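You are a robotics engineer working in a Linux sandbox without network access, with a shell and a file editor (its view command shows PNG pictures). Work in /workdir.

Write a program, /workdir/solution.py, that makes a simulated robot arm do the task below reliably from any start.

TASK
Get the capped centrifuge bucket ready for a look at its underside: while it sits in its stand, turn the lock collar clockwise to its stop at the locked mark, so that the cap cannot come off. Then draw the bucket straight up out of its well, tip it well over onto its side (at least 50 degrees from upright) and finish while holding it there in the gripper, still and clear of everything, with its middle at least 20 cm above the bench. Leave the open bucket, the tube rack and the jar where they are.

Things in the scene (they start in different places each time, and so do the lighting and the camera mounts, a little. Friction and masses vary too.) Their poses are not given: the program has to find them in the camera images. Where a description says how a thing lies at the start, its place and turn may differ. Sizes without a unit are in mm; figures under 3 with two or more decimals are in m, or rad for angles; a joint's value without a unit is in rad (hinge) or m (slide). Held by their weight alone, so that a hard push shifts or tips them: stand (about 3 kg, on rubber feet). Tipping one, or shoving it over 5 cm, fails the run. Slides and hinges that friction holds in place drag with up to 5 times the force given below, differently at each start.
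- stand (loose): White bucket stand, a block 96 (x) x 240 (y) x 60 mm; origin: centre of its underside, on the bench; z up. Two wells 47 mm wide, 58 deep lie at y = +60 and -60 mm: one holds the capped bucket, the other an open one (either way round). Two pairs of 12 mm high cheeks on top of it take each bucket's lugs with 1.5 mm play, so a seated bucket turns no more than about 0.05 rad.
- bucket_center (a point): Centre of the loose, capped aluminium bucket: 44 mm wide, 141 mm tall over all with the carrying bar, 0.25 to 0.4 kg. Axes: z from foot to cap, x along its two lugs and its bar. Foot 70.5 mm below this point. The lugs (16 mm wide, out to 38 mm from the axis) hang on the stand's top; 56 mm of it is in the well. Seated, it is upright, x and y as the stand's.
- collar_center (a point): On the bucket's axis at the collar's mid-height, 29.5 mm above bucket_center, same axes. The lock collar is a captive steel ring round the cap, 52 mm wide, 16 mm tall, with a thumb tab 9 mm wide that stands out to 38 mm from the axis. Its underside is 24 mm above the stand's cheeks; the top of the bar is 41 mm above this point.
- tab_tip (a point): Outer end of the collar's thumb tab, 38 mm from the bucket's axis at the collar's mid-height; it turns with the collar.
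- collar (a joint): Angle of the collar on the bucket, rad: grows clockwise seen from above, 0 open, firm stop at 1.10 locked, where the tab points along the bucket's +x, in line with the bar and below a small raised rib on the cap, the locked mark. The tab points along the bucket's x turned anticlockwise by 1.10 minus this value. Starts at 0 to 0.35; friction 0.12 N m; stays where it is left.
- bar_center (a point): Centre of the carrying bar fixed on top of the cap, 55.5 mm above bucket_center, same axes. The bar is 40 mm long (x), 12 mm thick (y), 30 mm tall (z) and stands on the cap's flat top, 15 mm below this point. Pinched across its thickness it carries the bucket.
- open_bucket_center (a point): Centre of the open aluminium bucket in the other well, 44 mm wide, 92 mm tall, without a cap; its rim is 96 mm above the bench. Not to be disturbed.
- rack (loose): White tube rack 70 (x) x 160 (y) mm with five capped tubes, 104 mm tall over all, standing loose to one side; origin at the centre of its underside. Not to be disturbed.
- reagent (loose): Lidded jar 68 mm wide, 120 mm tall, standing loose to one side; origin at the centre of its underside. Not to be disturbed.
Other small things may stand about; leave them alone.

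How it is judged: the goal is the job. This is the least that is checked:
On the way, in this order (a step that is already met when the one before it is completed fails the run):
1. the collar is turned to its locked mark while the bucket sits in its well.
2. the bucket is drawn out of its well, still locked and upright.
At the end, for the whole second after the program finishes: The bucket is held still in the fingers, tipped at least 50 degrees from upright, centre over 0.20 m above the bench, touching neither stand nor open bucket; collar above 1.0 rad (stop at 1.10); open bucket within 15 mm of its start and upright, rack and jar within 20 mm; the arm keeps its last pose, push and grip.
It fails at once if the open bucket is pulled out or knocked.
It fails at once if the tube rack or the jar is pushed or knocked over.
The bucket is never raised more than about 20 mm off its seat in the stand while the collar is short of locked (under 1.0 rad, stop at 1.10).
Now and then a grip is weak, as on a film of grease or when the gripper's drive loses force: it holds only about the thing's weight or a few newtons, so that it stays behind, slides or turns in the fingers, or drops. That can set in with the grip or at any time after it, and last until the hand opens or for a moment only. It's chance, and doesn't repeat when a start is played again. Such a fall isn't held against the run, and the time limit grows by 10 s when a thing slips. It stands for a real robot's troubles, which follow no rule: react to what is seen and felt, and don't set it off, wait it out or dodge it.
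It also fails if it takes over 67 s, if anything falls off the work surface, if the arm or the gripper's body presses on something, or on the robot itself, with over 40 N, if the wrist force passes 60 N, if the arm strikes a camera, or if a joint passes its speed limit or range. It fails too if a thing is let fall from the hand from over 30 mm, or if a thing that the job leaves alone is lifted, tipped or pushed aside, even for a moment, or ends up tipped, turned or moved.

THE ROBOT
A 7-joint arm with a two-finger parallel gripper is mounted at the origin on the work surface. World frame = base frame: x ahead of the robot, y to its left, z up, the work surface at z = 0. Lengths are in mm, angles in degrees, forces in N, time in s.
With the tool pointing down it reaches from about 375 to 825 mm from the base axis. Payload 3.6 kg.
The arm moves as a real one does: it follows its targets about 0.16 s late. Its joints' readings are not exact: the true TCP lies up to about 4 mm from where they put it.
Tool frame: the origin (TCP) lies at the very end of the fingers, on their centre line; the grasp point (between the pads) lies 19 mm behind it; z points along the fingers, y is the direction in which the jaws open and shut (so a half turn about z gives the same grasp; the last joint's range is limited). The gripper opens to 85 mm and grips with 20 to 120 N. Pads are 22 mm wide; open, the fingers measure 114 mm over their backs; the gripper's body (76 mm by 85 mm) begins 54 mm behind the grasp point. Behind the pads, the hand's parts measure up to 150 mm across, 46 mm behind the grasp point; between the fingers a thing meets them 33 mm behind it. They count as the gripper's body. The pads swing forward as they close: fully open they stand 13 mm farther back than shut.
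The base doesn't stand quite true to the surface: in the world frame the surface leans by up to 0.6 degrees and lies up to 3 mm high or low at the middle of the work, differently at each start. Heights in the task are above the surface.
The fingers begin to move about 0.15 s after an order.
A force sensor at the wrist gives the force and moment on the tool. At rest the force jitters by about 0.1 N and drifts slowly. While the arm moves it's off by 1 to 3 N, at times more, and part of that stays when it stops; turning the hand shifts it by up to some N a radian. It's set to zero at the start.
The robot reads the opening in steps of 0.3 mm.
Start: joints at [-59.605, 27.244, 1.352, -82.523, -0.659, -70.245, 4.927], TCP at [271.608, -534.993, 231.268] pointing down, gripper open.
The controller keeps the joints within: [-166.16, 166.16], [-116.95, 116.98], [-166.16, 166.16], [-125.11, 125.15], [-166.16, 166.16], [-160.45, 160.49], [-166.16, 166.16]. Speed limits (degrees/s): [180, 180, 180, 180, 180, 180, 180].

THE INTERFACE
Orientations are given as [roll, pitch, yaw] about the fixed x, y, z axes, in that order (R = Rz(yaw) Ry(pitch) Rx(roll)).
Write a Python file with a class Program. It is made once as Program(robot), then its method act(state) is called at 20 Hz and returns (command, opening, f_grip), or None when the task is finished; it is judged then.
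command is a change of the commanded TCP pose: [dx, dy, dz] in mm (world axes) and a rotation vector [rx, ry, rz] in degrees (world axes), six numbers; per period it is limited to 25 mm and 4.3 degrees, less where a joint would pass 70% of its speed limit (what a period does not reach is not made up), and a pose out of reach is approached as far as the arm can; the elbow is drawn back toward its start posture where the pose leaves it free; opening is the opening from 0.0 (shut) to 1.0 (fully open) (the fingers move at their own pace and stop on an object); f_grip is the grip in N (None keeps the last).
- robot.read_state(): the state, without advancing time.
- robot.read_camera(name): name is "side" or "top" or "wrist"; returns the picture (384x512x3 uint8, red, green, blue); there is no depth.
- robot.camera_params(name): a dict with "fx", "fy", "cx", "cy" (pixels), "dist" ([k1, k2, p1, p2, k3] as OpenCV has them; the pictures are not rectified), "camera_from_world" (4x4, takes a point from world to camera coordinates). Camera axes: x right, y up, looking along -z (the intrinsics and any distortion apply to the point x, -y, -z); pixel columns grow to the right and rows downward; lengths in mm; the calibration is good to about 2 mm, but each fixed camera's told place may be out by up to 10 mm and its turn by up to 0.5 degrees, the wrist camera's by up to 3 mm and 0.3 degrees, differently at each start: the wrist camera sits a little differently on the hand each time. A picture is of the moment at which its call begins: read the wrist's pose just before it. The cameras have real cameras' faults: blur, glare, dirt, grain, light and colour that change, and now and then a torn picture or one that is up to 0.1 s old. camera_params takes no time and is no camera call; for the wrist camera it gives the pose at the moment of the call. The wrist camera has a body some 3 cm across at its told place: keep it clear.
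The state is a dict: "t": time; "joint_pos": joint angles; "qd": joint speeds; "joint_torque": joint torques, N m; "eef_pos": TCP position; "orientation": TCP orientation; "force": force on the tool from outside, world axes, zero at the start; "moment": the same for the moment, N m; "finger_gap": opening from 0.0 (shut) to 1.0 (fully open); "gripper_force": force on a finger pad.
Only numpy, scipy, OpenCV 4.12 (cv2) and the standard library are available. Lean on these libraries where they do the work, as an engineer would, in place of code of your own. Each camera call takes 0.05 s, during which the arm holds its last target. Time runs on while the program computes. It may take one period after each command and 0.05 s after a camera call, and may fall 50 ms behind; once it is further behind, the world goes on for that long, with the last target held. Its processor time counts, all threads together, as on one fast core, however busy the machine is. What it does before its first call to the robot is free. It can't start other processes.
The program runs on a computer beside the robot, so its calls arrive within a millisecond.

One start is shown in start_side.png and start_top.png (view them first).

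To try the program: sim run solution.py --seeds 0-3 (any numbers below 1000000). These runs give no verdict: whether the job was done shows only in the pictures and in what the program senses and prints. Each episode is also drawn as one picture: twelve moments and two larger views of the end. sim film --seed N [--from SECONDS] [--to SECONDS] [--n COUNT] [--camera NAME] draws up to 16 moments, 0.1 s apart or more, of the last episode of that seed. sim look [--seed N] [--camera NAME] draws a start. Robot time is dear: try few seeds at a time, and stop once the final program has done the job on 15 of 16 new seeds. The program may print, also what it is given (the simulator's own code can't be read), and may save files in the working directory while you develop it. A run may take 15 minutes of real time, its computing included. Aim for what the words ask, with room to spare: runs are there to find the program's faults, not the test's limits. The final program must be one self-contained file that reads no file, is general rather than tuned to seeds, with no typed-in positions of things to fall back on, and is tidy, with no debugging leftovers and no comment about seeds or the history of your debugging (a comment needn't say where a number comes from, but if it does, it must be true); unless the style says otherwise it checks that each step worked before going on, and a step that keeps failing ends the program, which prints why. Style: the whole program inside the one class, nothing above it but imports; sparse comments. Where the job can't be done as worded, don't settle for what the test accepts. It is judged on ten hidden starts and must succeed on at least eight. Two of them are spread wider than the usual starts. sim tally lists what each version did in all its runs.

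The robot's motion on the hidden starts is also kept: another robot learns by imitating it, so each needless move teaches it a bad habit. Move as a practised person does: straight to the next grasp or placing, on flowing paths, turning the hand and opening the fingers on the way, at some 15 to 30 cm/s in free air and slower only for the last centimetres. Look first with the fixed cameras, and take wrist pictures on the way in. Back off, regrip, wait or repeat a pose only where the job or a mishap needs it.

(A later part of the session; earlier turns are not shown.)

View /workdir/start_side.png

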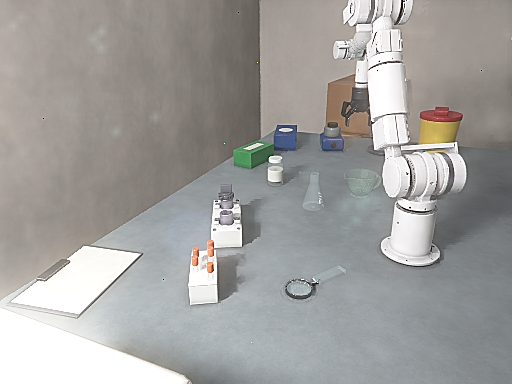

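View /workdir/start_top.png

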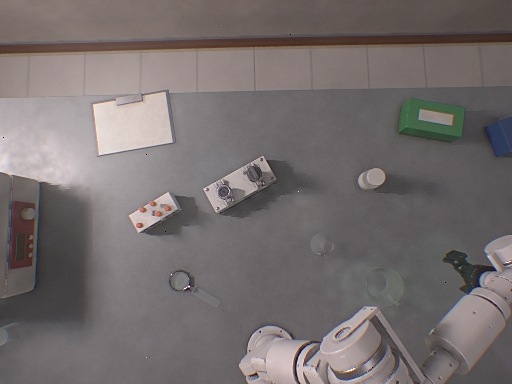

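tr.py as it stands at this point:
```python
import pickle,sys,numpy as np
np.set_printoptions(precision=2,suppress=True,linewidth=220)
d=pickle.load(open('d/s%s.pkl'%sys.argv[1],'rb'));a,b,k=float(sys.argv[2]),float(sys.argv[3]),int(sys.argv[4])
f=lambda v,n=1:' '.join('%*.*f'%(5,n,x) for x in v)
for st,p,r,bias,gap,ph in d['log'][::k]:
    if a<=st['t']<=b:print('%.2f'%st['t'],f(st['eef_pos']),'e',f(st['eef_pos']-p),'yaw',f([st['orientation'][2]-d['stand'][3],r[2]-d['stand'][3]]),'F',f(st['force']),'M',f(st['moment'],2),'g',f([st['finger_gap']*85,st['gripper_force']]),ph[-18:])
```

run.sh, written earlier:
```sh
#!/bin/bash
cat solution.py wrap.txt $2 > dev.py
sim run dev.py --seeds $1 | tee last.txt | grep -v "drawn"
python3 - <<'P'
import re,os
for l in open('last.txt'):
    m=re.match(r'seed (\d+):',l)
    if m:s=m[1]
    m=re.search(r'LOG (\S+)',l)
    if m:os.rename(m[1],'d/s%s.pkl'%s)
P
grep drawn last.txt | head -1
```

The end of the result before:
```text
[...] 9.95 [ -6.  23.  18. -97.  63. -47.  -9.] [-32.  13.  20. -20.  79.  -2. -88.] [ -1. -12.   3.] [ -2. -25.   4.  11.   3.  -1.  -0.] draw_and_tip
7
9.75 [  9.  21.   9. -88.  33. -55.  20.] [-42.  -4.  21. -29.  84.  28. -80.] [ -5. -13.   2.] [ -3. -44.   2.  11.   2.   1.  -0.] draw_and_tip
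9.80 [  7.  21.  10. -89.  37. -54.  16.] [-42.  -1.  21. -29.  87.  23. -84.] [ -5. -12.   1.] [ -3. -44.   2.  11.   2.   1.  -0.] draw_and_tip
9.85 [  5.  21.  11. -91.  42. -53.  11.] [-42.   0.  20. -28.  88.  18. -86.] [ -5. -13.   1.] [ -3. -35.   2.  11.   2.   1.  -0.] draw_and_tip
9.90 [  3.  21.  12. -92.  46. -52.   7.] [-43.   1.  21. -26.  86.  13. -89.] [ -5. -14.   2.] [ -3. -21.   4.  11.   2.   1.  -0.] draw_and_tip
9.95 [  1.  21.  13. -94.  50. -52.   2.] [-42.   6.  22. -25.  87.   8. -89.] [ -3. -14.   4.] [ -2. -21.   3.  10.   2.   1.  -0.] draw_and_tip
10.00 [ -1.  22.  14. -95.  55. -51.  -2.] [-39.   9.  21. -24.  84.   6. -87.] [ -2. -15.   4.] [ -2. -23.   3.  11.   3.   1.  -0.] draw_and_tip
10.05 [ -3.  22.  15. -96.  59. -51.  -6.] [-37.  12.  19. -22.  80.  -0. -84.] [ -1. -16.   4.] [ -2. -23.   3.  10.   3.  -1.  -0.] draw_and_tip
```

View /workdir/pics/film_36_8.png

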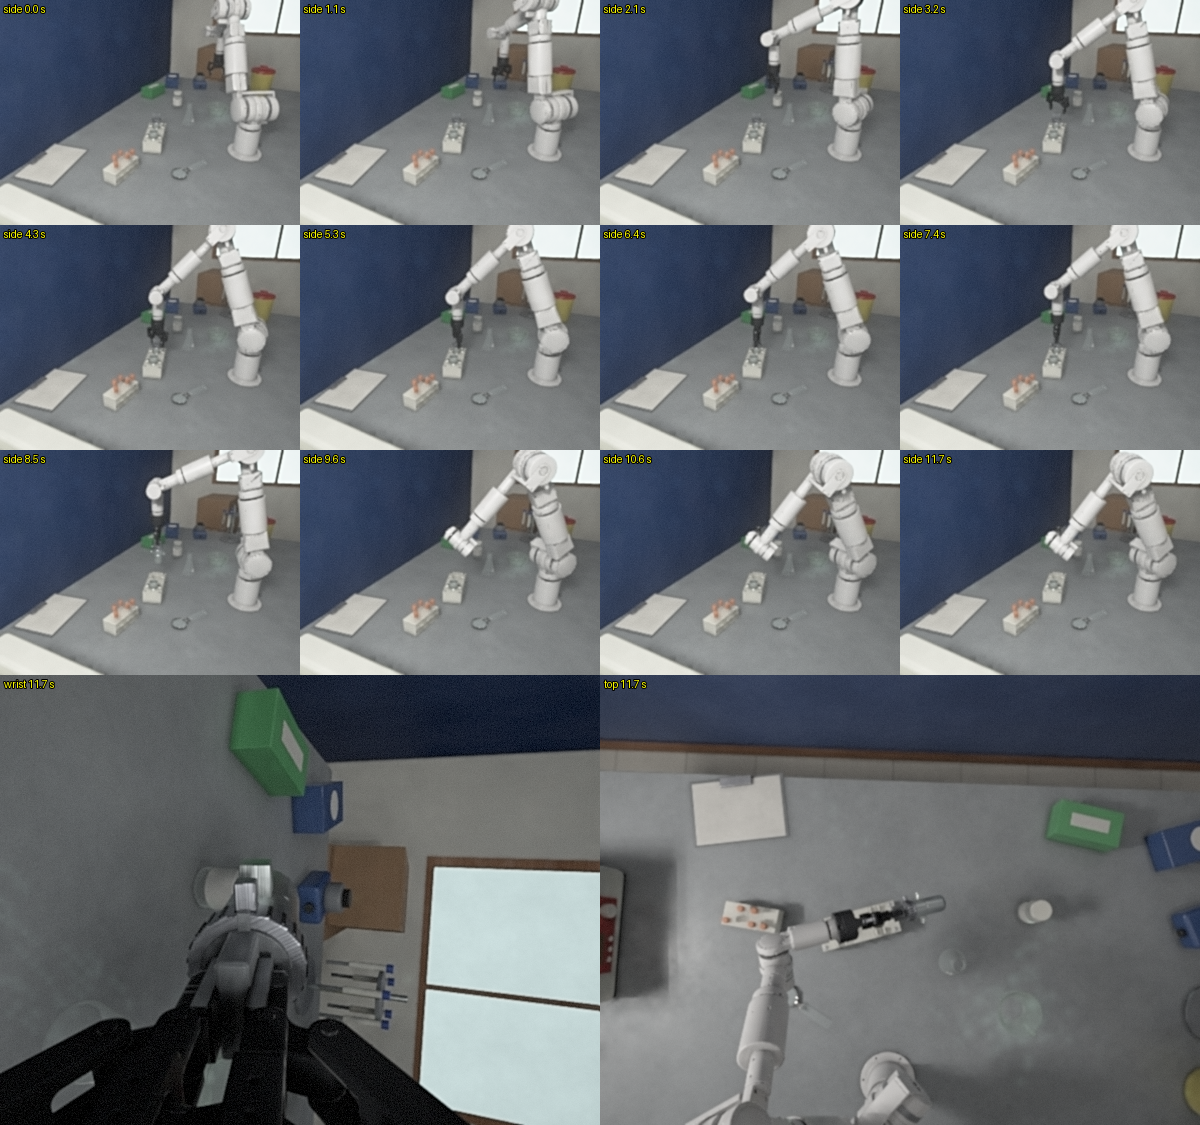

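```bash
cd /workdir; python3 tr.py 8 5.6 8.1 1; python3 tr.py 9 6.6 7.7 1; python3 - <<'E'
import pickle,numpy as np
for s in range(14):
    L=pickle.load(open('d/s%s.pkl'%s,'rb'))['log'];t=np.array([l[0]['t'] for l in L]);q=np.array([l[0]['joint_pos'][6] for l in L]);qd=np.array([l[0]['qd'][6] for l in L])
    e=abs(qd-np.gradient(q,t));print(s,[(round(t[k],2).item(),int(e[k]),L[k][5][-8:]) for k in np.where(e>10)[0]])
E
```

```text
5.60 481.9  40.8  92.7 e  -0.1  -0.5  -1.7 yaw   6.1  -1.1 F   6.4  -0.9   3.0 M -0.33 -0.06  0.47 g  50.0  52.3 /_turn/turn_collar
5.65 481.9  40.8  92.7 e  -0.1  -0.4  -1.7 yaw   3.9  -1.7 F   5.4  -0.9   2.2 M -0.31 -0.05  0.48 g  50.0  52.3 /_turn/turn_collar
5.70 481.9  40.8  92.7 e  -0.1  -0.4  -1.7 yaw   2.2  -2.2 F   5.9  -0.6   1.8 M -0.30 -0.05  0.47 g  50.0  52.3 /_turn/turn_collar
5.75 481.9  40.8  92.7 e  -0.1  -0.3  -1.7 yaw   1.0  -2.8 F   5.6  -0.7   2.1 M -0.28 -0.05  0.48 g  50.0  52.3 /_turn/turn_collar
5.80 481.9  40.8  92.8 e  -0.1  -0.3  -1.7 yaw  -0.1  -3.3 F   6.3   0.0   2.4 M -0.35 -0.05  0.47 g  50.0  52.3 /_turn/turn_collar
5.85 481.9  40.8  92.7 e  -0.1  -0.3  -1.7 yaw  -1.0  -3.9 F   6.0  -1.0   2.5 M -0.36 -0.07  0.47 g  50.0  52.3 /_turn/turn_collar
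5.90 481.9  40.8  92.8 e  -0.1  -0.3  -1.7 yaw  -1.7  -4.4 F   5.9  -0.6   1.9 M -0.31 -0.06  0.55 g  50.0  52.3 /_turn/turn_collar
5.95 481.9  40.8  92.8 e  -0.1  -0.2  -1.7 yaw  -2.3  -1.3 F   6.1  -1.1   1.7 M -0.38 -0.04  0.84 g  50.0  52.3 lock/wait
6.00 481.9  40.8  92.8 e  -0.1  -0.2  -1.6 yaw  -2.7  -1.3 F   6.2  -1.9   1.3 M -0.52 -0.07  1.11 g  50.0  52.3 lock/wait
6.05 481.9  40.9  92.8 e  -0.1  -0.2  -2.5 yaw  -2.8  -1.3 F   5.9  -3.0   0.8 M -0.71 -0.11  1.11 g  50.0  52.3 lock/move
6.10 481.9  40.9  92.7 e  -0.1  -0.2  -5.0 yaw  -2.5  -1.4 F   5.6  -2.3   4.4 M -0.62 -0.08  0.63 g  50.0  52.5 lock/move
6.15 482.5  41.8  92.2 e   0.4   0.7  -9.0 yaw  -2.7  -1.6 F   6.0   2.8  -0.9 M  0.20 -0.00 -0.03 g  55.7   0.0 lock/move
6.20 482.3  41.1  92.2 e   0.2  -0.0 -13.1 yaw  -2.4  -1.8 F   6.0   0.9   0.3 M  0.00 -0.03 -0.04 g  63.0   0.0 lock/move
6.25 481.2  40.9  92.8 e  -0.8  -0.3 -16.8 yaw  -2.2  -2.0 F   5.6   0.6  -0.4 M  0.00 -0.01 -0.05 g  65.8   0.0 lock/move
6.30 480.5  41.0  95.1 e  -1.6  -0.2 -18.6 yaw  -2.0  -2.1 F   5.6   1.0  -0.4 M  0.01 -0.00 -0.04 g  66.2   0.0 lock/move
6.35 480.3  40.9  98.5 e  -1.7  -0.3 -18.6 yaw  -2.0  -2.3 F   6.4   1.6  -0.6 M -0.00 -0.00 -0.05 g  66.2   0.0 lock/move
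6.40 480.8  41.0 102.7 e  -1.3  -0.2 -16.8 yaw  -2.1  -2.4 F   6.1   0.3  -0.7 M  0.00 -0.02 -0.04 g  66.2   0.0 lock/move
6.45 481.2  41.2 106.9 e  -0.8  -0.0 -13.5 yaw  -2.2  -2.5 F   6.1   0.6   0.3 M -0.00 -0.01 -0.05 g  66.2   0.0 lock/move
6.50 481.6  41.6 110.9 e  -0.5   0.3  -9.6 yaw  -2.3  -2.5 F   6.3  -0.0   0.5 M  0.01 -0.01 -0.04 g  66.2   0.0 draw_and_tip/close
6.60 481.9  42.1 116.3 e  -0.1   0.8  -4.2 yaw  -2.3  -2.5 F   6.0   0.5   0.6 M  0.01 -0.02 -0.05 g  66.2   0.0 draw_and_tip/close
6.65 481.9  42.3 117.5 e  -0.2   1.1  -3.0 yaw  -2.3  -2.5 F   5.7   0.5   0.3 M  0.00 -0.01 -0.05 g  66.2   0.0 draw_and_tip/close
6.70 481.8  42.6 118.1 e  -0.3   1.4  -2.4 yaw  -2.3  -2.5 F   5.9   0.6  -0.4 M -0.00 -0.01 -0.04 g  66.2   0.0 draw_and_tip/close
6.75 481.8  42.8 118.4 e  -0.3   1.6  -2.0 yaw  -2.3  -2.5 F   5.9   0.7  -0.1 M  0.01 -0.01 -0.05 g  60.1   0.0 draw_and_tip/close
6.80 481.7  43.0 118.6 e  -0.4   1.7  -1.9 yaw  -2.3  -2.5 F   5.7   0.5  -0.1 M  0.00 -0.01 -0.04 g  52.9   0.0 draw_and_tip/close
6.85 481.7  43.0 118.7 e  -0.4   1.7  -1.7 yaw  -2.3  -2.5 F   5.6   0.5  -0.1 M  0.00 -0.01 -0.05 g  45.6   0.0 draw_and_tip/close
6.90 481.7  43.0 118.8 e  -0.3   1.7  -1.7 yaw  -2.3  -2.5 F   5.8   0.5  -0.0 M  0.00 -0.01 -0.04 g  38.0   0.0 draw_and_tip/close
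6.95 481.8  42.8 118.8 e  -0.3   1.5  -1.6 yaw  -2.3  -2.5 F   5.9   0.5  -0.0 M  0.00 -0.01 -0.05 g  30.4   0.0 draw_and_tip/close
7.00 481.8  42.6 118.9 e  -0.3   1.3  -1.5 yaw  -2.3  -2.5 F   6.0   0.7  -0.0 M  0.01 -0.01 -0.05 g  22.8   0.0 draw_and_tip/close
7.05 481.9  42.3 119.0 e  -0.2   1.1  -1.5 yaw  -2.3  -2.5 F   6.0   0.9  -0.2 M -0.00 -0.01 -0.04 g  15.5   0.0 draw_and_tip/close
7.10 482.1  41.7 119.2 e   0.1   0.4  -1.2 yaw  -2.2  -2.5 F   5.7   1.0   1.2 M -0.26 -0.02  0.03 g  10.1 108.3 draw_and_tip/close
7.15 482.1  41.4 119.2 e   0.1   0.1  -1.2 yaw  -2.3  -2.5 F   5.6   1.4   2.6 M  0.27  0.05 -0.02 g  10.1 107.6 draw_and_tip/close
7.20 482.1  41.4 119.3 e   0.1   0.1  -1.7 yaw  -2.3  -2.5 F   5.7   0.3   1.9 M -0.06 -0.00 -0.01 g  10.1 107.6 draw_and_tip
7.25 482.2  41.4 119.3 e   0.1   0.1  -3.3 yaw  -2.3  -2.5 F   5.8   0.3   1.8 M  0.01  0.01  0.01 g  10.1 107.5 draw_and_tip
7.30 482.1  41.4 119.3 e   0.1   0.1  -5.8 yaw  -2.4  -2.5 F   6.0   0.2   0.4 M -0.06 -0.01  0.01 g  10.1 107.4 draw_and_tip
7.35 482.1  41.4 119.3 e   0.1   0.1  -9.1 yaw  -2.4  -2.5 F   5.9   0.2  -3.9 M -0.09 -0.04  0.01 g  10.1 107.2 draw_and_tip
7.40 482.1  41.3 119.8 e   0.0   0.1 -12.8 yaw  -2.4  -2.5 F   5.4   0.6  -4.5 M  0.07 -0.02  0.03 g  10.1 107.3 draw_and_tip
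7.45 482.0  41.3 121.4 e  -0.1   0.1 -16.1 yaw  -2.4  -2.5 F   6.2   0.8  -4.5 M  0.03 -0.21  0.02 g  10.1 107.3 draw_and_tip
7.50 482.0  41.3 124.2 e  -0.1   0.1 -19.0 yaw  -2.4  -2.5 F   6.4   1.3  -2.7 M  0.04 -0.19  0.01 g  10.1 107.3 draw_and_tip
7.55 482.0  41.3 127.7 e  -0.0   0.1 -21.6 yaw  -2.4  -2.5 F   6.6   0.7  -3.5 M  0.07 -0.18 -0.02 g  10.1 107.3 draw_and_tip
7.60 482.1  41.3 132.1 e  -0.0   0.1 -23.9 yaw  -2.5  -2.5 F   6.3   1.0  -3.3 M  0.07 -0.17 -0.05 g  10.1 107.3 draw_and_tip
7.65 482.1  41.2 137.1 e   0.0  -0.0 -25.9 yaw  -2.5  -2.5 F   5.9   1.5  -3.9 M  0.05 -0.16 -0.05 g  10.1 107.4 draw_and_tip
7.70 482.1  41.1 142.7 e   0.1  -0.1 -27.7 yaw  -2.6  -2.5 F   5.9   1.1  -3.8 M  0.05 -0.14 -0.04 g  10.1 107.7 draw_and_tip
7.75 482.2  41.0 148.9 e   0.1  -0.2 -29.2 yaw  -2.6  -2.5 F   7.0   1.5  -2.9 M  0.03 -0.12 -0.05 g  10.1 107.9 draw_and_tip
7.80 482.2  40.9 155.5 e   0.1  -0.3 -30.4 yaw  -2.6  -2.5 F   6.5   1.4  -2.5 M  0.04 -0.10 -0.04 g  10.1 107.6 draw_and_tip
7.85 482.2  40.9 162.5 e   0.1  -0.4 -31.4 yaw  -2.7  -2.5 F   5.9   1.2  -3.5 M  0.03 -0.08 -0.05 g  10.1 107.6 draw_and_tip
7.90 482.0  40.9 169.8 e  -0.0  -0.4 -32.2 yaw  -2.6  -2.5 F   5.9   0.5  -4.0 M  0.01 -0.01 -0.04 g  10.1 107.6 draw_and_tip
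7.95 481.9  40.9 177.3 e  -0.2  -0.4 -32.6 yaw  -2.6  -2.5 F   5.1   0.1  -3.4 M -0.01  0.00 -0.05 g  10.1 107.6 draw_and_tip
8.00 481.7  40.9 185.1 e  -0.3  -0.3 -32.7 yaw  -2.6  -2.5 F   5.7   1.0  -2.5 M  0.00 -0.01 -0.05 g  10.1 107.6 draw_and_tip
8.05 481.7  41.0 193.0 e  -0.5  -0.1 -32.5 yaw  -2.6  -2.5 F   6.0   1.1  -3.6 M -0.00 -0.01 -0.04 g  10.1 107.6 draw_and_tip
8.10 481.6  41.1 200.9 e  -0.7   0.6 -31.9 yaw  -2.6  -2.5 F   5.0   1.6  -2.5 M  0.01 -0.01 -0.04 g  10.1 107.6 draw_and_tip
6.60 639.2 -123.6 120.0 e  -0.3  -2.2  -0.4 yaw  -2.7  -2.5 F  -1.2   3.0  -0.5 M -0.02 -0.02 -0.04 g  38.0   0.0 draw_and_tip/close
6.65 639.1 -124.0 120.1 e  -0.4  -2.7  -0.3 yaw  -2.8  -2.5 F  -1.3   2.7  -0.3 M -0.05 -0.01 -0.03 g  30.4   0.0 draw_and_tip/close
6.70 639.3 -123.4 120.2 e  -0.2  -2.0  -0.2 yaw  -2.7  -2.5 F  -0.7   2.8  -0.3 M -0.01 -0.02 -0.04 g  22.8   0.0 draw_and_tip/close
6.75 639.4 -122.9 120.2 e  -0.1  -1.6  -0.2 yaw  -2.6  -2.5 F  -1.3   3.7   0.8 M  0.30  0.05 -0.02 g  15.5   1.1 draw_and_tip/close
6.80 639.3 -122.1 120.5 e  -0.1  -0.7   0.1 yaw  -2.6  -2.5 F  -3.2   4.6  -1.2 M  0.56  0.33  0.11 g   9.8 108.7 draw_and_tip/close
6.85 639.6 -121.3 120.5 e   0.2   0.1   0.1 yaw  -2.4  -2.5 F  -1.1   1.0  -1.5 M -0.52 -0.01  0.02 g   9.8 107.3 draw_and_tip/close
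6.90 639.7 -121.2 120.5 e   0.3   0.2  -0.4 yaw  -2.4  -2.5 F  -1.1   1.5  -2.0 M -0.35 -0.04  0.06 g   9.8 107.3 draw_and_tip
6.95 639.7 -121.5 120.5 e   0.3  -0.1  -1.9 yaw  -2.5  -2.5 F  -0.9   3.0  -1.2 M  0.10 -0.06 -0.01 g   9.8 107.5 draw_and_tip
7.00 639.7 -121.6 120.5 e   0.3  -0.2  -4.5 yaw  -2.5  -2.5 F  -1.3   3.5  -0.2 M  0.19 -0.04  0.01 g   9.8 107.7 draw_and_tip
7.05 639.7 -121.5 120.6 e   0.3  -0.1  -7.9 yaw  -2.5  -2.5 F  -1.0   2.2  -3.8 M -0.16 -0.05 -0.01 g   9.8 107.3 draw_and_tip
7.10 639.8 -121.5 120.9 e   0.3  -0.1 -11.8 yaw  -2.5  -2.5 F  -0.8   2.5  -5.2 M -0.01 -0.04  0.00 g   9.8 107.3 draw_and_tip
7.15 639.4 -121.7 122.2 e  -0.0  -0.3 -15.3 yaw  -2.6  -2.5 F  -0.8   2.0  -5.7 M -0.04 -0.04  0.01 g   9.8 107.3 draw_and_tip
7.20 639.0 -121.8 124.9 e  -0.4  -0.4 -18.2 yaw  -2.6  -2.5 F  -0.5   1.6  -5.8 M -0.09 -0.02  0.02 g   9.8 107.4 draw_and_tip
7.25 639.0 -121.7 128.6 e  -0.5  -0.3 -20.7 yaw  -2.6  -2.5 F  -1.5   1.5  -6.2 M -0.28 -0.06  0.01 g   9.8 107.6 draw_and_tip
7.30 639.4 -121.5 133.1 e  -0.0  -0.1 -22.8 yaw  -2.7  -2.5 F  -1.2   1.5  -5.0 M -0.13 -0.06 -0.04 g   9.8 107.7 draw_and_tip
7.35 639.6 -120.8 138.2 e   0.2   0.5 -24.7 yaw  -2.6  -2.5 F  -0.5   2.7  -4.1 M  0.01  0.02 -0.03 g   9.8 107.6 draw_and_tip
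7.40 639.5 -120.6 144.0 e   0.1   0.8 -26.4 yaw  -2.5  -2.5 F  -1.0   1.6  -4.1 M -0.13 -0.01 -0.02 g   9.8 107.7 draw_and_tip
7.45 639.2 -120.6 150.2 e  -0.2   0.8 -27.8 yaw  -2.6  -2.5 F  -2.1   2.5  -3.5 M -0.10  0.03 -0.04 g   9.8 107.8 draw_and_tip
7.50 639.3 -120.8 156.9 e  -0.1   0.6 -29.0 yaw  -2.6  -2.5 F  -1.8   1.8  -5.3 M -0.04 -0.03 -0.03 g   9.8 107.8 draw_and_tip
7.55 639.5 -120.7 164.0 e   0.1   0.7 -29.9 yaw  -2.6  -2.5 F  -1.7   2.9  -4.6 M -0.02 -0.01 -0.04 g   9.8 107.8 draw_and_tip
7.60 639.6 -120.7 171.3 e   0.2   0.7 -30.5 yaw  -2.6  -2.5 F  -2.0   3.3  -4.8 M -0.02 -0.02 -0.03 g   9.8 107.8 draw_and_tip
7.65 639.6 -120.8 179.0 e   0.2   0.6 -30.9 yaw  -2.5  -2.5 F  -1.5   2.4  -4.1 M -0.02 -0.01 -0.04 g   9.8 107.9 draw_and_tip
7.70 639.6 -120.8 186.7 e   0.2   0.6 -31.0 yaw  -2.5  -2.5 F  -1.6   2.7  -4.3 M -0.02 -0.01 -0.03 g   9.8 107.9 draw_and_tip
0 [(8.45, 12, 'ake/move')]
1 [(6.61, 17, 'ock/move')]
2 [(7.4, 11, 'ke/close'), (8.05, 47, 'ake/move'), (8.1, 12, 'ake/move'), (8.15, 10, 'ake/move')]
3 [(7.85, 13, 'ake/move'), (7.9, 13, 'ake/move')]
4 []
5 [(8.05, 27, 'ake/move'), (8.1, 16, 'ake/move'), (8.15, 22, 'ake/move'), (8.2, 41, 'ake/move'), (8.25, 10, 'ake/move')]
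6 []
7 []
8 [(7.65, 100, '_and_tip'), (7.7, 135, '_and_tip'), (7.75, 70, '_and_tip'), (7.8, 20, '_and_tip'), (7.85, 16, '_and_tip')]
9 [(5.85, 16, 'ock/move'), (7.2, 40, '_and_tip'), (7.25, 75, '_and_tip'), (7.35, 143, '_and_tip'), (7.4, 111, '_and_tip'), (7.45, 28, '_and_tip'), (7.55, 33, '_and_tip'), (7.6, 34, '_and_tip')]
10 []
11 [(6.92, 12, 'ip/close'), (7.52, 15, '_and_tip'), (7.57, 15, '_and_tip'), (7.67, 13, '_and_tip'), (7.72, 11, '_and_tip')]
12 [(6.75, 11, 'ock/move'), (8.25, 20, '_and_tip'), (8.35, 16, '_and_tip'), (8.4, 12, '_and_tip'), (8.45, 13, '_and_tip'), (8.5, 16, '_and_tip')]
13 [(8.6, 11, '_and_tip'), (8.65, 15, '_and_tip'), (8.7, 17, '_and_tip'), (8.75, 19, '_and_tip')]
```

```bash
cd /workdir; cp d/s*.pkl old/; cat > x_chat.txt <<'E'
def _job(s):
    s.survey()
    yield from s.approach()
    yield from s.lock()
    yield from s.close(110.)
    p0=s.pos.copy()
    for grip,v in ((110,40),(60,40),(110,70),(60,70),(60,120),(110,120)):
        s.grip=grip;z=0;e=[];m=[]
        yield from s.wait(.4)
        for i in range(int(50/v/.05)+5):
            z=min(z+v*.05,50);s.pos=p0+[0,0,z];yield
            e.append(abs(s.state['qd'][6]));m.append(np.hypot(*(s.state['moment']-s.free_moment)[:2]))
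        print(grip,v,'qd',np.round(np.sort(e)[-4:]),'M',np.round(np.median(m),2))
        while z>0:
            z-=2;s.pos=p0+[0,0,max(z,0)];yield
Program.job=_job
E
./run.sh 5,8,9 x_chat.txt; cp old/*.pkl d/
```

```text
seed 5: stopped at 10.36 s: the force at the wrist passed 60 N (10.36 s, 0.05 s of it while the program computed)
  peaks (forces smoothed over 0.04 s; joint_speed as a share of its limit): {'wrist_N': 60.33, 'joint_speed': 0.32}
  printed:
    110 40 qd [17. 17. 18. 22.] M 0.11
seed 8: stopped at 8.24 s: joint 7 passed its speed limit (8.24 s)
  peaks (forces smoothed over 0.04 s; joint_speed as a share of its limit): {'wrist_N': 4.41, 'joint_speed': 1.12}
seed 9: ran (24.4 s)
  peaks (forces smoothed over 0.04 s; joint_speed as a share of its limit): {'wrist_N': 7.58, 'joint_speed': 0.95}
  printed:
    110 40 qd [132. 133. 139. 148.] M 0.04
    60 40 qd [123. 135. 142. 146.] M 0.04
    110 70 qd [ 78.  85. 139. 145.] M 0.17
    60 70 qd [ 92. 136. 138. 155.] M 0.15
    60 120 qd [ 83.  99. 102. 156.] M 0.16
    110 120 qd [120. 121. 132. 164.] M 0.15
    LOG d/r_83081.pkl side -1 -2.49 [623.5 -63.6   1.3  15.4] gap 9.8 F [-1.   3.  -4.6] M [-0.14  0.01  0.02] q [ -8.  38.   2. -81.  -2. -61. -18.]
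3 run
seed 5 drawn, picture: /workdir/pics/film_39_5.png
```

```bash
cd /workdir; cat > x_chat.txt <<'E'
def _job(s):
    s.survey()
    yield from s.approach()
    yield from s.lock()
    yield from s.close(110.)
    p0=s.pos.copy();ex,ey=s.spokes(s.stand[3]),s.spokes(s.stand[3]+90);B=np.array([ex,ey,s.UP]);cur=np.zeros(3)
    for tgt,n in (((0,0,25),16),((0,0,25),10),((2.5,0,25),20),((-2.5,0,25),36),((0,0,25),20),((0,2.5,25),20),((0,-2.5,25),36),((0,0,25),20),((0,0,70),30)):
        tgt=np.array(tgt,float);q=[]
        for i in range(n):
            s.pos=p0+(cur+(tgt-cur)*(i+1)/n)@B;yield
            s.guard();q.append(int(s.state['qd'][6]))
            if i%2:print((B@(s.pos-p0)).round(1),(B@(s.state['eef_pos']-p0)).round(1),(B@(s.state['moment']-s.free_moment)).round(2),(B@(s.state['force']-s.free_force)).round(1),q[-2:],(s.state['orientation'][:2]%360).round(1))
        cur=tgt
Program.job=_job
np.set_printoptions(suppress=True)
E
./run.sh 9 x_chat.txt; cp old/*.pkl d/
```

```text
seed 9: ran (18.75 s, 0.05 s of it while the program computed)
  peaks (forces smoothed over 0.04 s; joint_speed as a share of its limit): {'wrist_N': 7.56, 'joint_speed': 0.94}
  printed:
    [0.  0.  3.1] [ 0.2 -0.2  0.1] [ 0.15 -0.09  0.04] [ 0.3  0.5 -1.2] [0, 0] [179.8 359.8]
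    [0.  0.  6.2] [ 0.  -0.2  0.9] [-0.05 -0.01  0.08] [ 0.5 -0.5 -5.2] [-5, 70] [179.8 359.8]
    [0.  0.  9.4] [-0.7 -0.3  3.8] [-0.06  0.03  0.1 ] [ 0.6 -1.  -5. ] [59, 58] [179.8 359.9]
    [ 0.   0.  12.5] [-0.5 -0.2  7.3] [-0.17  0.06  0.07] [ 0.1 -1.1 -4.5] [71, 78] [179.8 359.9]
    [ 0.   0.  15.6] [ 0.  -0.1 10.8] [-0.24  0.06  0.04] [-0.  -1.7 -3.8] [69, 1] [179.8 359.8]
    [ 0.   0.  18.8] [ 0.4  0.6 14. ] [-0.05  0.03 -0.  ] [-0.2 -0.3 -4.7] [-127, 70] [179.8 359.8]
    [ 0.   0.  21.9] [ 0.3  0.7 17.1] [-0.09  0.03 -0.  ] [-0.6 -0.2 -4.3] [81, -151] [179.8 359.8]
    [ 0.  0. 25.] [ 0.4  0.6 20.3] [-0.04  0.08 -0.  ] [ 0.1 -0.3 -3.9] [73, 73] [179.8 359.8]
    [ 0.  0. 25.] [ 0.5  0.5 23.3] [-0.02  0.03  0.  ] [ 0.5  0.1 -4.5] [-151, 85] [179.8 359.8]
    [ 0.  0. 25.] [ 0.5  0.5 24.6] [-0.02 -0.02 -0.  ] [-0.1  0.1 -4.3] [61, -150] [179.8 359.8]
    [ 0.  0. 25.] [ 0.4  0.4 24.8] [0.02 0.04 0.  ] [ 0.5 -0.  -4. ] [104, 38] [179.8 359.8]
    [ 0.  0. 25.] [ 0.3  0.3 24.8] [0.01 0.02 0.  ] [ 0.2 -0.2 -4.3] [-144, 121] [179.8 359.8]
    [ 0.  0. 25.] [ 0.3  0.2 24.9] [-0.02 -0.02 -0.01] [-0.1 -0.3 -4.4] [14, -135] [179.8 359.8]
    [ 0.3 -0.  25. ] [ 0.4  0.2 24.9] [0.02 0.03 0.  ] [ 0.4 -0.4 -3.8] [136, -11] [179.8 359.8]
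    [ 0.5  0.  25. ] [ 0.4  0.2 24.9] [ 0.02  0.04 -0.01] [ 0.4  0.2 -4.4] [-120, 146] [179.8 359.8]
    [ 0.7  0.  25. ] [ 0.7  0.1 25.2] [-0.02 -0.03  0.  ] [-0.4  0.2 -3.9] [-39, -99] [179.8 359.8]
    [ 1. -0. 25.] [ 0.9  0.1 25.3] [ 0.    0.12 -0.01] [-0.5 -0.  -3.9] [154, -68] [179.7 359.8]
    [ 1.2  0.  25. ] [ 1.   0.1 25.5] [ 0.01  0.27 -0.  ] [-0.3  0.1 -4.1] [-70, 153] [179.7 359.8]
    [ 1.5  0.  25. ] [ 1.1  0.  25.7] [-0.03  0.37 -0.01] [-1.4  0.3 -4. ] [-103, -29] [179.7 359.8]
    [ 1.8 -0.  25. ] [ 1.3 -0.1 25.9] [-0.03  0.54 -0.01] [-1.3 -0.3 -4.1] [136, -139] [179.7 359.8]
    [ 2.  0. 25.] [ 1.4 -0.1 26.1] [-0.01  0.79 -0.01] [-2.  -0.2 -4. ] [36, 89] [179.7 359.8]
    [ 2.2  0.  25. ] [ 1.6 -0.1 26.2] [-0.03  0.96 -0.01] [-3.4 -0.  -4.4] [-151, 114] [179.7 359.8]
    [ 2.5 -0.  25. ] [ 1.8 -0.2 26.4] [-0.07  1.15 -0.02] [-4.3 -0.1 -4.1] [-1, -107] [179.7 359.8]
    [ 2.2 -0.  25. ] [ 2.  -0.2 26.2] [-0.07  1.33 -0.01] [-4.7 -0.5 -4.1] [152, -114] [179.7 359.8]
    [ 1.9  0.  25. ] [ 2.  -0.  25.7] [-0.03  1.37 -0.01] [-4.2 -0.1 -4.1] [11, 93] [179.7 359.8]
    [ 1.7  0.  25. ] [ 2.   0.  25.6] [-0.05  1.36 -0.  ] [-4.7 -0.4 -4.2] [-150, 126] [179.8 359.8]
    [ 1.4 -0.  25. ] [ 2.1  0.  25.6] [-0.07  1.32 -0.01] [-5.3  0.  -4.2] [-33, -77] [179.8 359.8]
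    [ 1.1  0.  25. ] [ 2.1 -0.1 25.5] [-0.06  1.47 -0.01] [-5.1 -0.4 -4. ] [144, -139] [179.8 359.8]
    [ 0.8 -0.  25. ] [ 2.1 -0.4 25.5] [-0.05  1.59 -0.  ] [-5.  -0.8 -3.5] [65, 40] [179.7 359.8]
    [ 0.6 -0.  25. ] [ 2.2 -0.6 25.5] [-0.    1.63 -0.01] [-4.8 -0.2 -3.5] [-123, 152] [179.7 359.8]
    [ 0.3  0.  25. ] [ 2.1 -0.6 25.4] [-0.01  1.57 -0.01] [-5.5  0.3 -4.1] [-111, 22] [179.7 359.8]
    [ 0.  0. 25.] [ 2.  -0.5 25.2] [-0.04  1.42 -0.01] [-5.5 -0.4 -3.9] [78, -144] [179.7 359.8]
    [-0.3 -0.  25. ] [ 1.8 -0.5 24.7] [-0.05  1.23 -0.  ] [-4.  -0.4 -3.5] [141, -62] [179.7 359.8]
    [-0.6  0.  25. ] [ 1.5 -0.1 24. ] [-0.02  0.87  0.  ] [-2.  -0.5 -3.9] [-54, 140] [179.8 359.8]
    [-0.8  0.  25. ] [ 1.2  0.3 23.4] [-0.02  0.43 -0.01] [-0.8 -0.1 -4.4] [-142, 40] [179.8 359.8]
    [-1.1 -0.  25. ] [ 0.9  0.4 23.5] [-0.08  0.11 -0.01] [-0.8 -0.3 -4.2] [90, -157] [179.8 359.8]
    [-1.4  0.  25. ] [ 0.5  0.5 24.2] [ 0.02  0.05 -0.  ] [ 0.4 -0.2 -3.9] [89, 50] [179.8 359.8]
    [-1.7 -0.  25. ] [-0.1  0.5 24.5] [ 0.02  0.03 -0.  ] [ 0.3  0.1 -4.5] [-149, 129] [179.8 359.8]
    [-1.9 -0.  25. ] [-0.6  0.5 24.7] [-0.02 -0.02 -0.01] [-0.1 -0.1 -4.3] [-2, -123] [179.8 359.8]
    [-2.2  0.  25. ] [-1.1  0.5 24.9] [0.01 0.02 0.  ] [ 0.8 -0.8 -3.8] [152, -58] [179.8 359.8]
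    [-2.5  0.  25. ] [-1.5  0.4 24.9] [ 0.02  0.05 -0.01] [ 0.8 -0.2 -3.9] [-81, 156] [179.8 359.8]
    [-2.2 -0.  25. ] [-1.7  0.4 24.9] [-0.04 -0.05 -0.  ] [ 0.3  0.5 -3.7] [-108, -27] [179.8 359.8]
    [-2. -0. 25.] [-1.8  0.3 25. ] [-0.04 -0.04 -0.  ] [ 0.2 -0.7 -4.1] [138, -143] [179.8 359.8]
    [-1.8  0.  25. ] [-1.8  0.3 24.9] [ 0.01  0.03 -0.  ] [ 0.7 -0.4 -3.8] [32, 102] [179.8 359.8]
    [-1.5 -0.  25. ] [-1.8  0.2 25. ] [ 0.  0. -0.] [ 0.5 -0.3 -4.2] [-158, 90] [179.8 359.8]
    [-1.2 -0.  25. ] [-1.9  0.1 25. ] [-0.02 -0.03 -0.01] [-0.3 -0.5 -3.9] [47, -148] [179.7 359.8]
    [-1.  0. 25.] [-1.8  0.3 25. ] [ 0.   -0.02 -0.  ] [-0.4 -0.9 -3.7] [136, -13] [179.7 359.8]
    [-0.7 -0.  25. ] [-1.7  0.5 25. ] [-0.01  0.02  0.  ] [ 0.3 -0.2 -4.5] [-114, 157] [179.8 359.8]
    [-0.5 -0.  25. ] [-1.3  0.4 25.6] [-0.   -0.   -0.01] [-0.2  0.7 -4.3] [-76, -59] [179.8 359.8]
    [-0.3  0.  25. ] [-0.6  0.3 26.1] [-0. -0. -0.] [-0.2 -0.4 -3.9] [152, -131] [179.7 359.7]
    [ 0.  0. 25.] [-0.1  0.2 26.5] [ 0.04  0.06 -0.01] [ 0.6 -0.4 -3.1] [8, 117] [179.7 359.7]
    [ 0.   0.2 25. ] [ 0.2  0.2 26.2] [0.   0.01 0.  ] [ 0.1  0.5 -4.4] [-156, 79] [179.7 359.7]
    [-0.   0.5 25. ] [ 0.2  0.2 25.6] [-0.01 -0.03  0.  ] [-0.2 -0.2 -4.2] [59, -153] [179.7 359.8]
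    [-0.   0.8 25. ] [ 0.2  0.3 25.3] [ 0.02  0.03 -0.  ] [ 0.4 -0.4 -3.6] [133, -11] [179.8 359.8]
    [ 0.  1. 25.] [ 0.2  0.3 25.3] [ 0.03  0.04 -0.01] [ 0.6  0.1 -3.9] [-114, 159] [179.7 359.8]
    [ 0.   1.2 25. ] [ 0.2  0.3 25.2] [-0.01 -0.01  0.01] [-0.   0.1 -4.3] [-84, -50] [179.7 359.8]
    [-0.   1.5 25. ] [ 0.2  0.3 25.3] [ 0. -0. -0.] [ 0.1 -0.3 -4.2] [149, -141] [179.7 359.8]
    [-0.   1.8 25. ] [ 0.2  0.4 25.3] [ 0.02  0.05 -0.  ] [ 0.6 -0.3 -3.8] [27, 104] [179.7 359.8]
    [ 0.  2. 25.] [ 0.4  0.8 25.3] [-0.11  0.09 -0.  ] [-0.4 -0.3 -4.3] [-161, 96] [179.7 359.8]
    [ 0.   2.2 25. ] [ 0.5  0.9 25.3] [-0.28  0.18 -0.  ] [-1.  -1.1 -3.8] [45, -150] [179.7 359.8]
    [-0.   2.5 25. ] [ 0.6  1.1 25.3] [-0.4   0.32  0.01] [-0.6 -1.8 -3.3] [129, 8] [179.7 359.8]
    [ 0.   2.2 25. ] [ 0.3  1.4 24.9] [-0.57  0.34  0.01] [-1.1 -1.8 -4.1] [-133, 142] [179.7 359.8]
    [ 0.   1.9 25. ] [ 0.3  1.5 24.7] [-0.65  0.28  0.01] [-1.4 -2.6 -3.8] [-29, -98] [179.7 359.8]
    [ 0.   1.7 25. ] [ 0.3  1.6 24.7] [-0.73  0.32  0.  ] [-1.  -3.1 -3.7] [153, -96] [179.7 359.8]
    [ 0.   1.4 25. ] [ 0.3  1.6 24.7] [-0.71  0.33  0.01] [-1.4 -2.9 -4. ] [-27, 130] [179.7 359.9]
    [ 0.   1.1 25. ] [ 0.3  1.6 24.7] [-0.74  0.35  0.01] [-1.2 -2.6 -4.5] [-143, 48] [179.7 359.9]
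    [ 0.   0.8 25. ] [ 0.4  1.6 24.7] [-0.74  0.36 -0.  ] [-1.1 -2.7 -4.2] [78, -149] [179.7 359.9]
    [ 0.   0.6 25. ] [ 0.4  1.6 24.7] [-0.71  0.36  0.  ] [-0.9 -2.5 -4.1] [110, 12] [179.7 359.9]
    [ 0.   0.3 25. ] [ 0.3  1.5 24.6] [-0.67  0.33  0.  ] [-0.9 -2.4 -4. ] [-124, 145] [179.7 359.9]
    [ 0.  0. 25.] [ 0.2  1.4 24.6] [-0.71  0.3   0.01] [-0.9 -2.9 -4.2] [-53, -74] [179.8 359.8]
    [-0.  -0.3 25. ] [ 0.1  1.2 24.5] [-0.52  0.19 -0.  ] [-0.6 -2.  -3.8] [151, -119] [179.8 359.8]
    [-0.  -0.6 25. ] [ 0.   1.1 24.5] [-0.37  0.13  0.  ] [-0.  -1.  -3.6] [-4, 125] [179.8 359.8]
    [-0.  -0.8 25. ] [ 0.   0.9 24.7] [-0.18  0.07 -0.  ] [-0.1 -0.7 -3.9] [-160, 81] [179.8 359.8]
    [-0.  -1.1 25. ] [ 0.2  0.6 25.1] [-0.06 -0.01 -0.01] [-0.5 -0.  -4.5] [52, -151] [179.8 359.8]
    [-0.  -1.4 25. ] [ 0.5  0.1 25.5] [ 0.01  0.02 -0.  ] [ 0.6 -0.7 -4.1] [151, -50] [179.8 359.8]
    [-0.  -1.7 25. ] [ 0.5 -0.3 25.3] [0.03 0.06 0.  ] [ 0.7 -0.4 -4.3] [-80, 159] [179.8 359.8]
    [-0.  -1.9 25. ] [ 0.5 -0.7 25. ] [-0.  0. -0.] [ 0.3 -0.2 -4. ] [-139, 27] [179.8 359.8]
    [-0.  -2.2 25. ] [ 0.4 -1.1 24.9] [-0.02 -0.02 -0.  ] [-0.1 -0.3 -4. ] [99, -164] [179.8 359.8]
    [ 0.  -2.5 25. ] [ 0.4 -1.4 24.9] [ 0.01  0.03 -0.01] [ 0.2 -0.5 -3.8] [126, -5] [179.8 359.8]
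    [-0.  -2.2 25. ] [ 0.3 -1.9 24.9] [ 0.05  0.08 -0.01] [ 0.6  0.  -3.6] [-116, 165] [179.8 359.8]
    [-0. -2. 25.] [ 0.3 -2.  24.9] [ 0.08  0.01 -0.01] [ 0.6  0.8 -3.8] [-110, -7] [179.8 359.8]
    [ 0.  -1.8 25. ] [ 0.3 -2.  24.9] [ 0.12 -0.01 -0.01] [-0.2  0.7 -4.1] [117, -162] [179.8 359.8]
    [ 0.  -1.5 25. ] [ 0.3 -2.  24.9] [ 0.18  0.05 -0.01] [ 0.2  0.6 -3.8] [106, 10] [179.8 359.8]
    [-0.  -1.2 25. ] [ 0.3 -2.  24.9] [ 0.16  0.06 -0.01] [ 0.7  0.4 -4. ] [-122, 162] [179.8 359.8]
    [-0. -1. 25.] [ 0.3 -1.9 24.9] [ 0.12  0.01 -0.01] [-0.1  0.6 -4.4] [-106, -12] [179.8 359.8]
    [ 0.  -0.8 25. ] [ 0.3 -1.9 24.9] [ 0.1   0.01 -0.  ] [-0.5  0.2 -4.1] [122, -163] [179.8 359.8]
    [ 0.  -0.5 25. ] [ 0.4 -1.8 24.9] [0.06 0.08 0.  ] [ 0.2  0.  -3.3] [108, 9] [179.8 359.8]
    [-0.  -0.2 25. ] [ 0.6 -1.5 24.9] [0.1  0.16 0.  ] [ 0.1  0.1 -4.1] [-127, 164] [179.7 359.8]
    [ 0.  0. 25.] [ 0.7 -0.9 24.6] [-0.01 -0.02 -0.01] [-0.2 -0.1 -3.8] [-105, -17] [179.8 359.8]
    [ 0.  0. 28.] [ 0.6 -0.4 24.3] [-0.    0.01 -0.01] [-0.3 -0.3 -4.3] [130, -167] [179.8 359.9]
    [ 0.  0. 31.] [ 0.4  0.  24.7] [0.02 0.01 0.  ] [ 0.5  0.1 -4. ] [106, 21] [179.8 359.9]
    [ 0.  0. 34.] [-1.   0.8 26.8] [-0.07  0.04  0.  ] [ 0.6  0.5 -4.4] [-132, 165] [179.8   0.1]
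    [ 0.  0. 37.] [-0.7  0.8 30.4] [-0.07  0.01 -0.  ] [-0.5 -0.1 -4.1] [-98, 38] [179.8 360. ]
    [ 0.  0. 40.] [-0.2  0.8 34.3] [-0.02  0.    0.  ] [-0.   0.1 -4. ] [5, -16] [179.8 359.9]
    [ 0.  0. 43.] [ 0.1  0.8 37.9] [-0.01  0.04 -0.  ] [ 1.2  0.5 -3.7] [7, 47] [179.8 359.9]
    [ 0.  0. 46.] [ 0.2  0.9 41.2] [-0.09  0.02 -0.  ] [-0.2 -0.4 -4.2] [-21, -87] [179.8 359.9]
    [ 0.  0. 49.] [ 0.3  1.  44.3] [-0.1   0.04  0.  ] [ 0.4 -0.6 -4.5] [132, 5] [179.8 359.9]
    [ 0.  0. 52.] [ 0.4  1.3 47.4] [ 0.04  0.02 -0.01] [ 0.2  0.1 -4.4] [-10, -72] [179.8 359.9]
    [ 0.  0. 55.] [ 0.5  1.1 50.4] [-0.    0.01  0.  ] [-0.  -0.3 -3.9] [40, 0] [179.8 359.9]
    [ 0.  0. 58.] [ 0.4  0.7 53.5] [0.   0.01 0.  ] [ 0.1 -0.4 -4.2] [0, 0] [179.8 359.8]
    [ 0.  0. 61.] [ 0.3  0.4 56.5] [-0.    0.01 -0.  ] [-0.3 -0.4 -4.7] [0, 0] [179.8 359.8]
    [ 0.  0. 64.] [ 0.3  0.3 59.5] [ 0.01  0.01 -0.  ] [ 0.2 -0.1 -4.1] [0, 0] [179.8 359.8]
    [ 0.  0. 67.] [ 0.3  0.2 62.5] [ 0.    0.01 -0.01] [-0.1 -0.  -4. ] [0, 0] [179.8 359.8]
    [ 0.  0. 70.] [ 0.3  0.2 65.5] [0.01 0.01 0.  ] [ 0.1 -1.  -4.2] [0, 0] [179.8 359.8]
    LOG d/r_83081.pkl side -1 -2.52 [623.5 -63.6   1.3  15.4] gap 9.8 F [-1.   1.9 -4.3] M [-0.01 -0.01 -0.03] q [ -8.  34.   3. -77.  -2. -68. -18.]
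1 run
seed 9 drawn, picture: /workdir/pics/film_40_9.png
```

```bash
cd /workdir; cat > x_chat.txt <<'E'
def _job(s):
    s.survey()
    yield from s.approach()
    yield from s.lock()
    yield from s.close(110.)
    p0=s.pos.copy();y0=s.stand[3]-2.5;cur=np.zeros(2)
    for tgt,n,grip in (((22,0),14,110),((22,0),8,110),((22,0),10,40),((22,0),10,20),((22,0),8,110),((22,3),16,110),((22,-5),16,110),((22,0),10,110),((22,0),8,110),((35,0),10,110),((35,0),10,110),((46,0),10,110),((46,0),10,110),((62,0),12,110)):
        tgt=np.array(tgt,float);q=[];s.grip=grip
        for i in range(n):
            c=cur+(tgt-cur)*(i+1)/n;s.pos=p0+[0,0,c[0]];s.rot=s.down(y0+c[1]);yield
            s.guard();q.append(int(s.state['qd'][6]))
            if n==8 and s.state['t']<8.2:print('   ',s.state['qd'].round(1),s.state['joint_pos'][4:].round(3),s.state['joint_torque'][4:].round(2),s.state['moment'].round(3),round(s.state['gripper_force'],1))
        cur=tgt;print(tgt,grip,q,(s.state['moment']-s.free_moment).round(2))
Program.job=_job
np.set_printoptions(suppress=True,linewidth=200)
E
./run.sh 9 x_chat.txt; cp old/*.pkl d/
```

```text
seed 9: ran (15.95 s, 0.05 s of it while the program computed)
  peaks (forces smoothed over 0.04 s; joint_speed as a share of its limit): {'wrist_N': 10.24, 'joint_speed': 0.31}
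  printed:
    [22.  0.] 110 [0, 0, 0, 0, 0, 0, 0, 0, 0, 0, 0, 0, 0, 0] [0.02 0.01 0.03]
        [-0.4 -1.8  0.6  1.8 -0.2 -3.4  0.3] [ -1.215 -62.443 -18.662] [-1.76 -0.67  0.16] [ 0.015 -0.012 -0.012] 15.7
        [-0.3 -1.4  0.5  1.4 -0.3 -2.4  0.2] [ -1.228 -62.591 -18.65 ] [-1.75 -0.66  0.15] [ 0.018 -0.002 -0.016] 15.7
        [-0.3 -0.7  0.4  0.7 -0.2 -1.4  0.1] [ -1.24  -62.682 -18.643] [-1.77 -0.66  0.15] [ 0.02  -0.01  -0.016] 15.7
        [-0.3 -0.3  0.4  0.3 -0.2 -0.7  0.2] [ -1.253 -62.736 -18.634] [-1.76 -0.68  0.15] [ 0.018 -0.017 -0.019] 15.7
        [-0.2 -0.2  0.4  0.1 -0.2 -0.4  0.2] [ -1.264 -62.762 -18.629] [-1.76 -0.7   0.15] [ 0.029 -0.036 -0.03 ] 15.7
        [-0.2 -0.1  0.3 -0.  -0.2 -0.2  0.2] [ -1.275 -62.776 -18.619] [-1.77 -0.72  0.14] [ 0.026 -0.037 -0.02 ] 15.7
        [-0.2 -0.   0.3 -0.1 -0.3 -0.  -0. ] [ -1.287 -62.784 -18.613] [-1.79 -0.72  0.15] [ 0.031 -0.038 -0.023] 15.7
        [-0.2 -0.   0.3  0.  -0.2 -0.1  0.2] [ -1.296 -62.789 -18.606] [-1.79 -0.69  0.16] [ 0.031 -0.037 -0.02 ] 15.8
    [22.  0.] 110 [0, 0, 0, 0, 0, 0, 0, 0] [ 0.05 -0.02  0.01]
    [22.  0.] 40 [0, 0, 0, 0, 0, 0, 0, 0, 0, 0] [0.06 0.13 0.02]
    [22.  0.] 20 [0, 0, -1, 0, 0, 0, 0, 0, 0, 1] [0.03 0.04 0.01]
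    [22.  0.] 110 [0, -7, -17, 16, 12, -4, -17, -14] [0.04 0.08 0.01]
    [22.  3.] 110 [2, 16, -12, -20, -1, 14, -16, 2, -3, -11, 1, 0, -15, -12, 6, -11] [-0.    0.01 -0.  ]
    [22. -5.] 110 [-17, -18, 18, 23, 7, 23, -6, 12, -5, 10, 8, 8, 8, 8, 8, 8] [0.02 0.35 0.49]
    [22.  0.] 110 [7, 1, 3, -6, -5, -6, -7, -7, -7, -8] [-0.04  0.73  0.18]
    [22.  0.] 110 [-6, -5, -3, 0, -3, -9, 8, -4] [0.01 1.02 0.04]
    [35.  0.] 110 [-9, 0, 0, 0, -1, 0, 0, -13, 7, 5] [-0.03  0.    0.01]
    [35.  0.] 110 [-14, 15, -12, 16, 2, 0, 0, 0, 0, 0] [0.01 0.01 0.  ]
    [46.  0.] 110 [0, 0, 0, 0, 20, 0, 0, 0, 0, 0] [0.01 0.02 0.  ]
    [46.  0.] 110 [0, 0, 0, 0, 0, 0, 0, 0, 0, 0] [0.   0.01 0.  ]
    [62.  0.] 110 [0, 0, 0, 0, 1, 0, 0, 0, 0, 0, 0, 0] [0.   0.02 0.  ]
    LOG d/r_83081.pkl side -1 -2.52 [623.5 -63.6   1.3  15.4] gap 5.7 F [-0.9  2.3 -4.8] M [-0.02 -0.01 -0.03] q [ -8.  35.   3. -78.  -2. -67. -18.]
1 run
seed 9 drawn, picture: /workdir/pics/film_41_9.png
```

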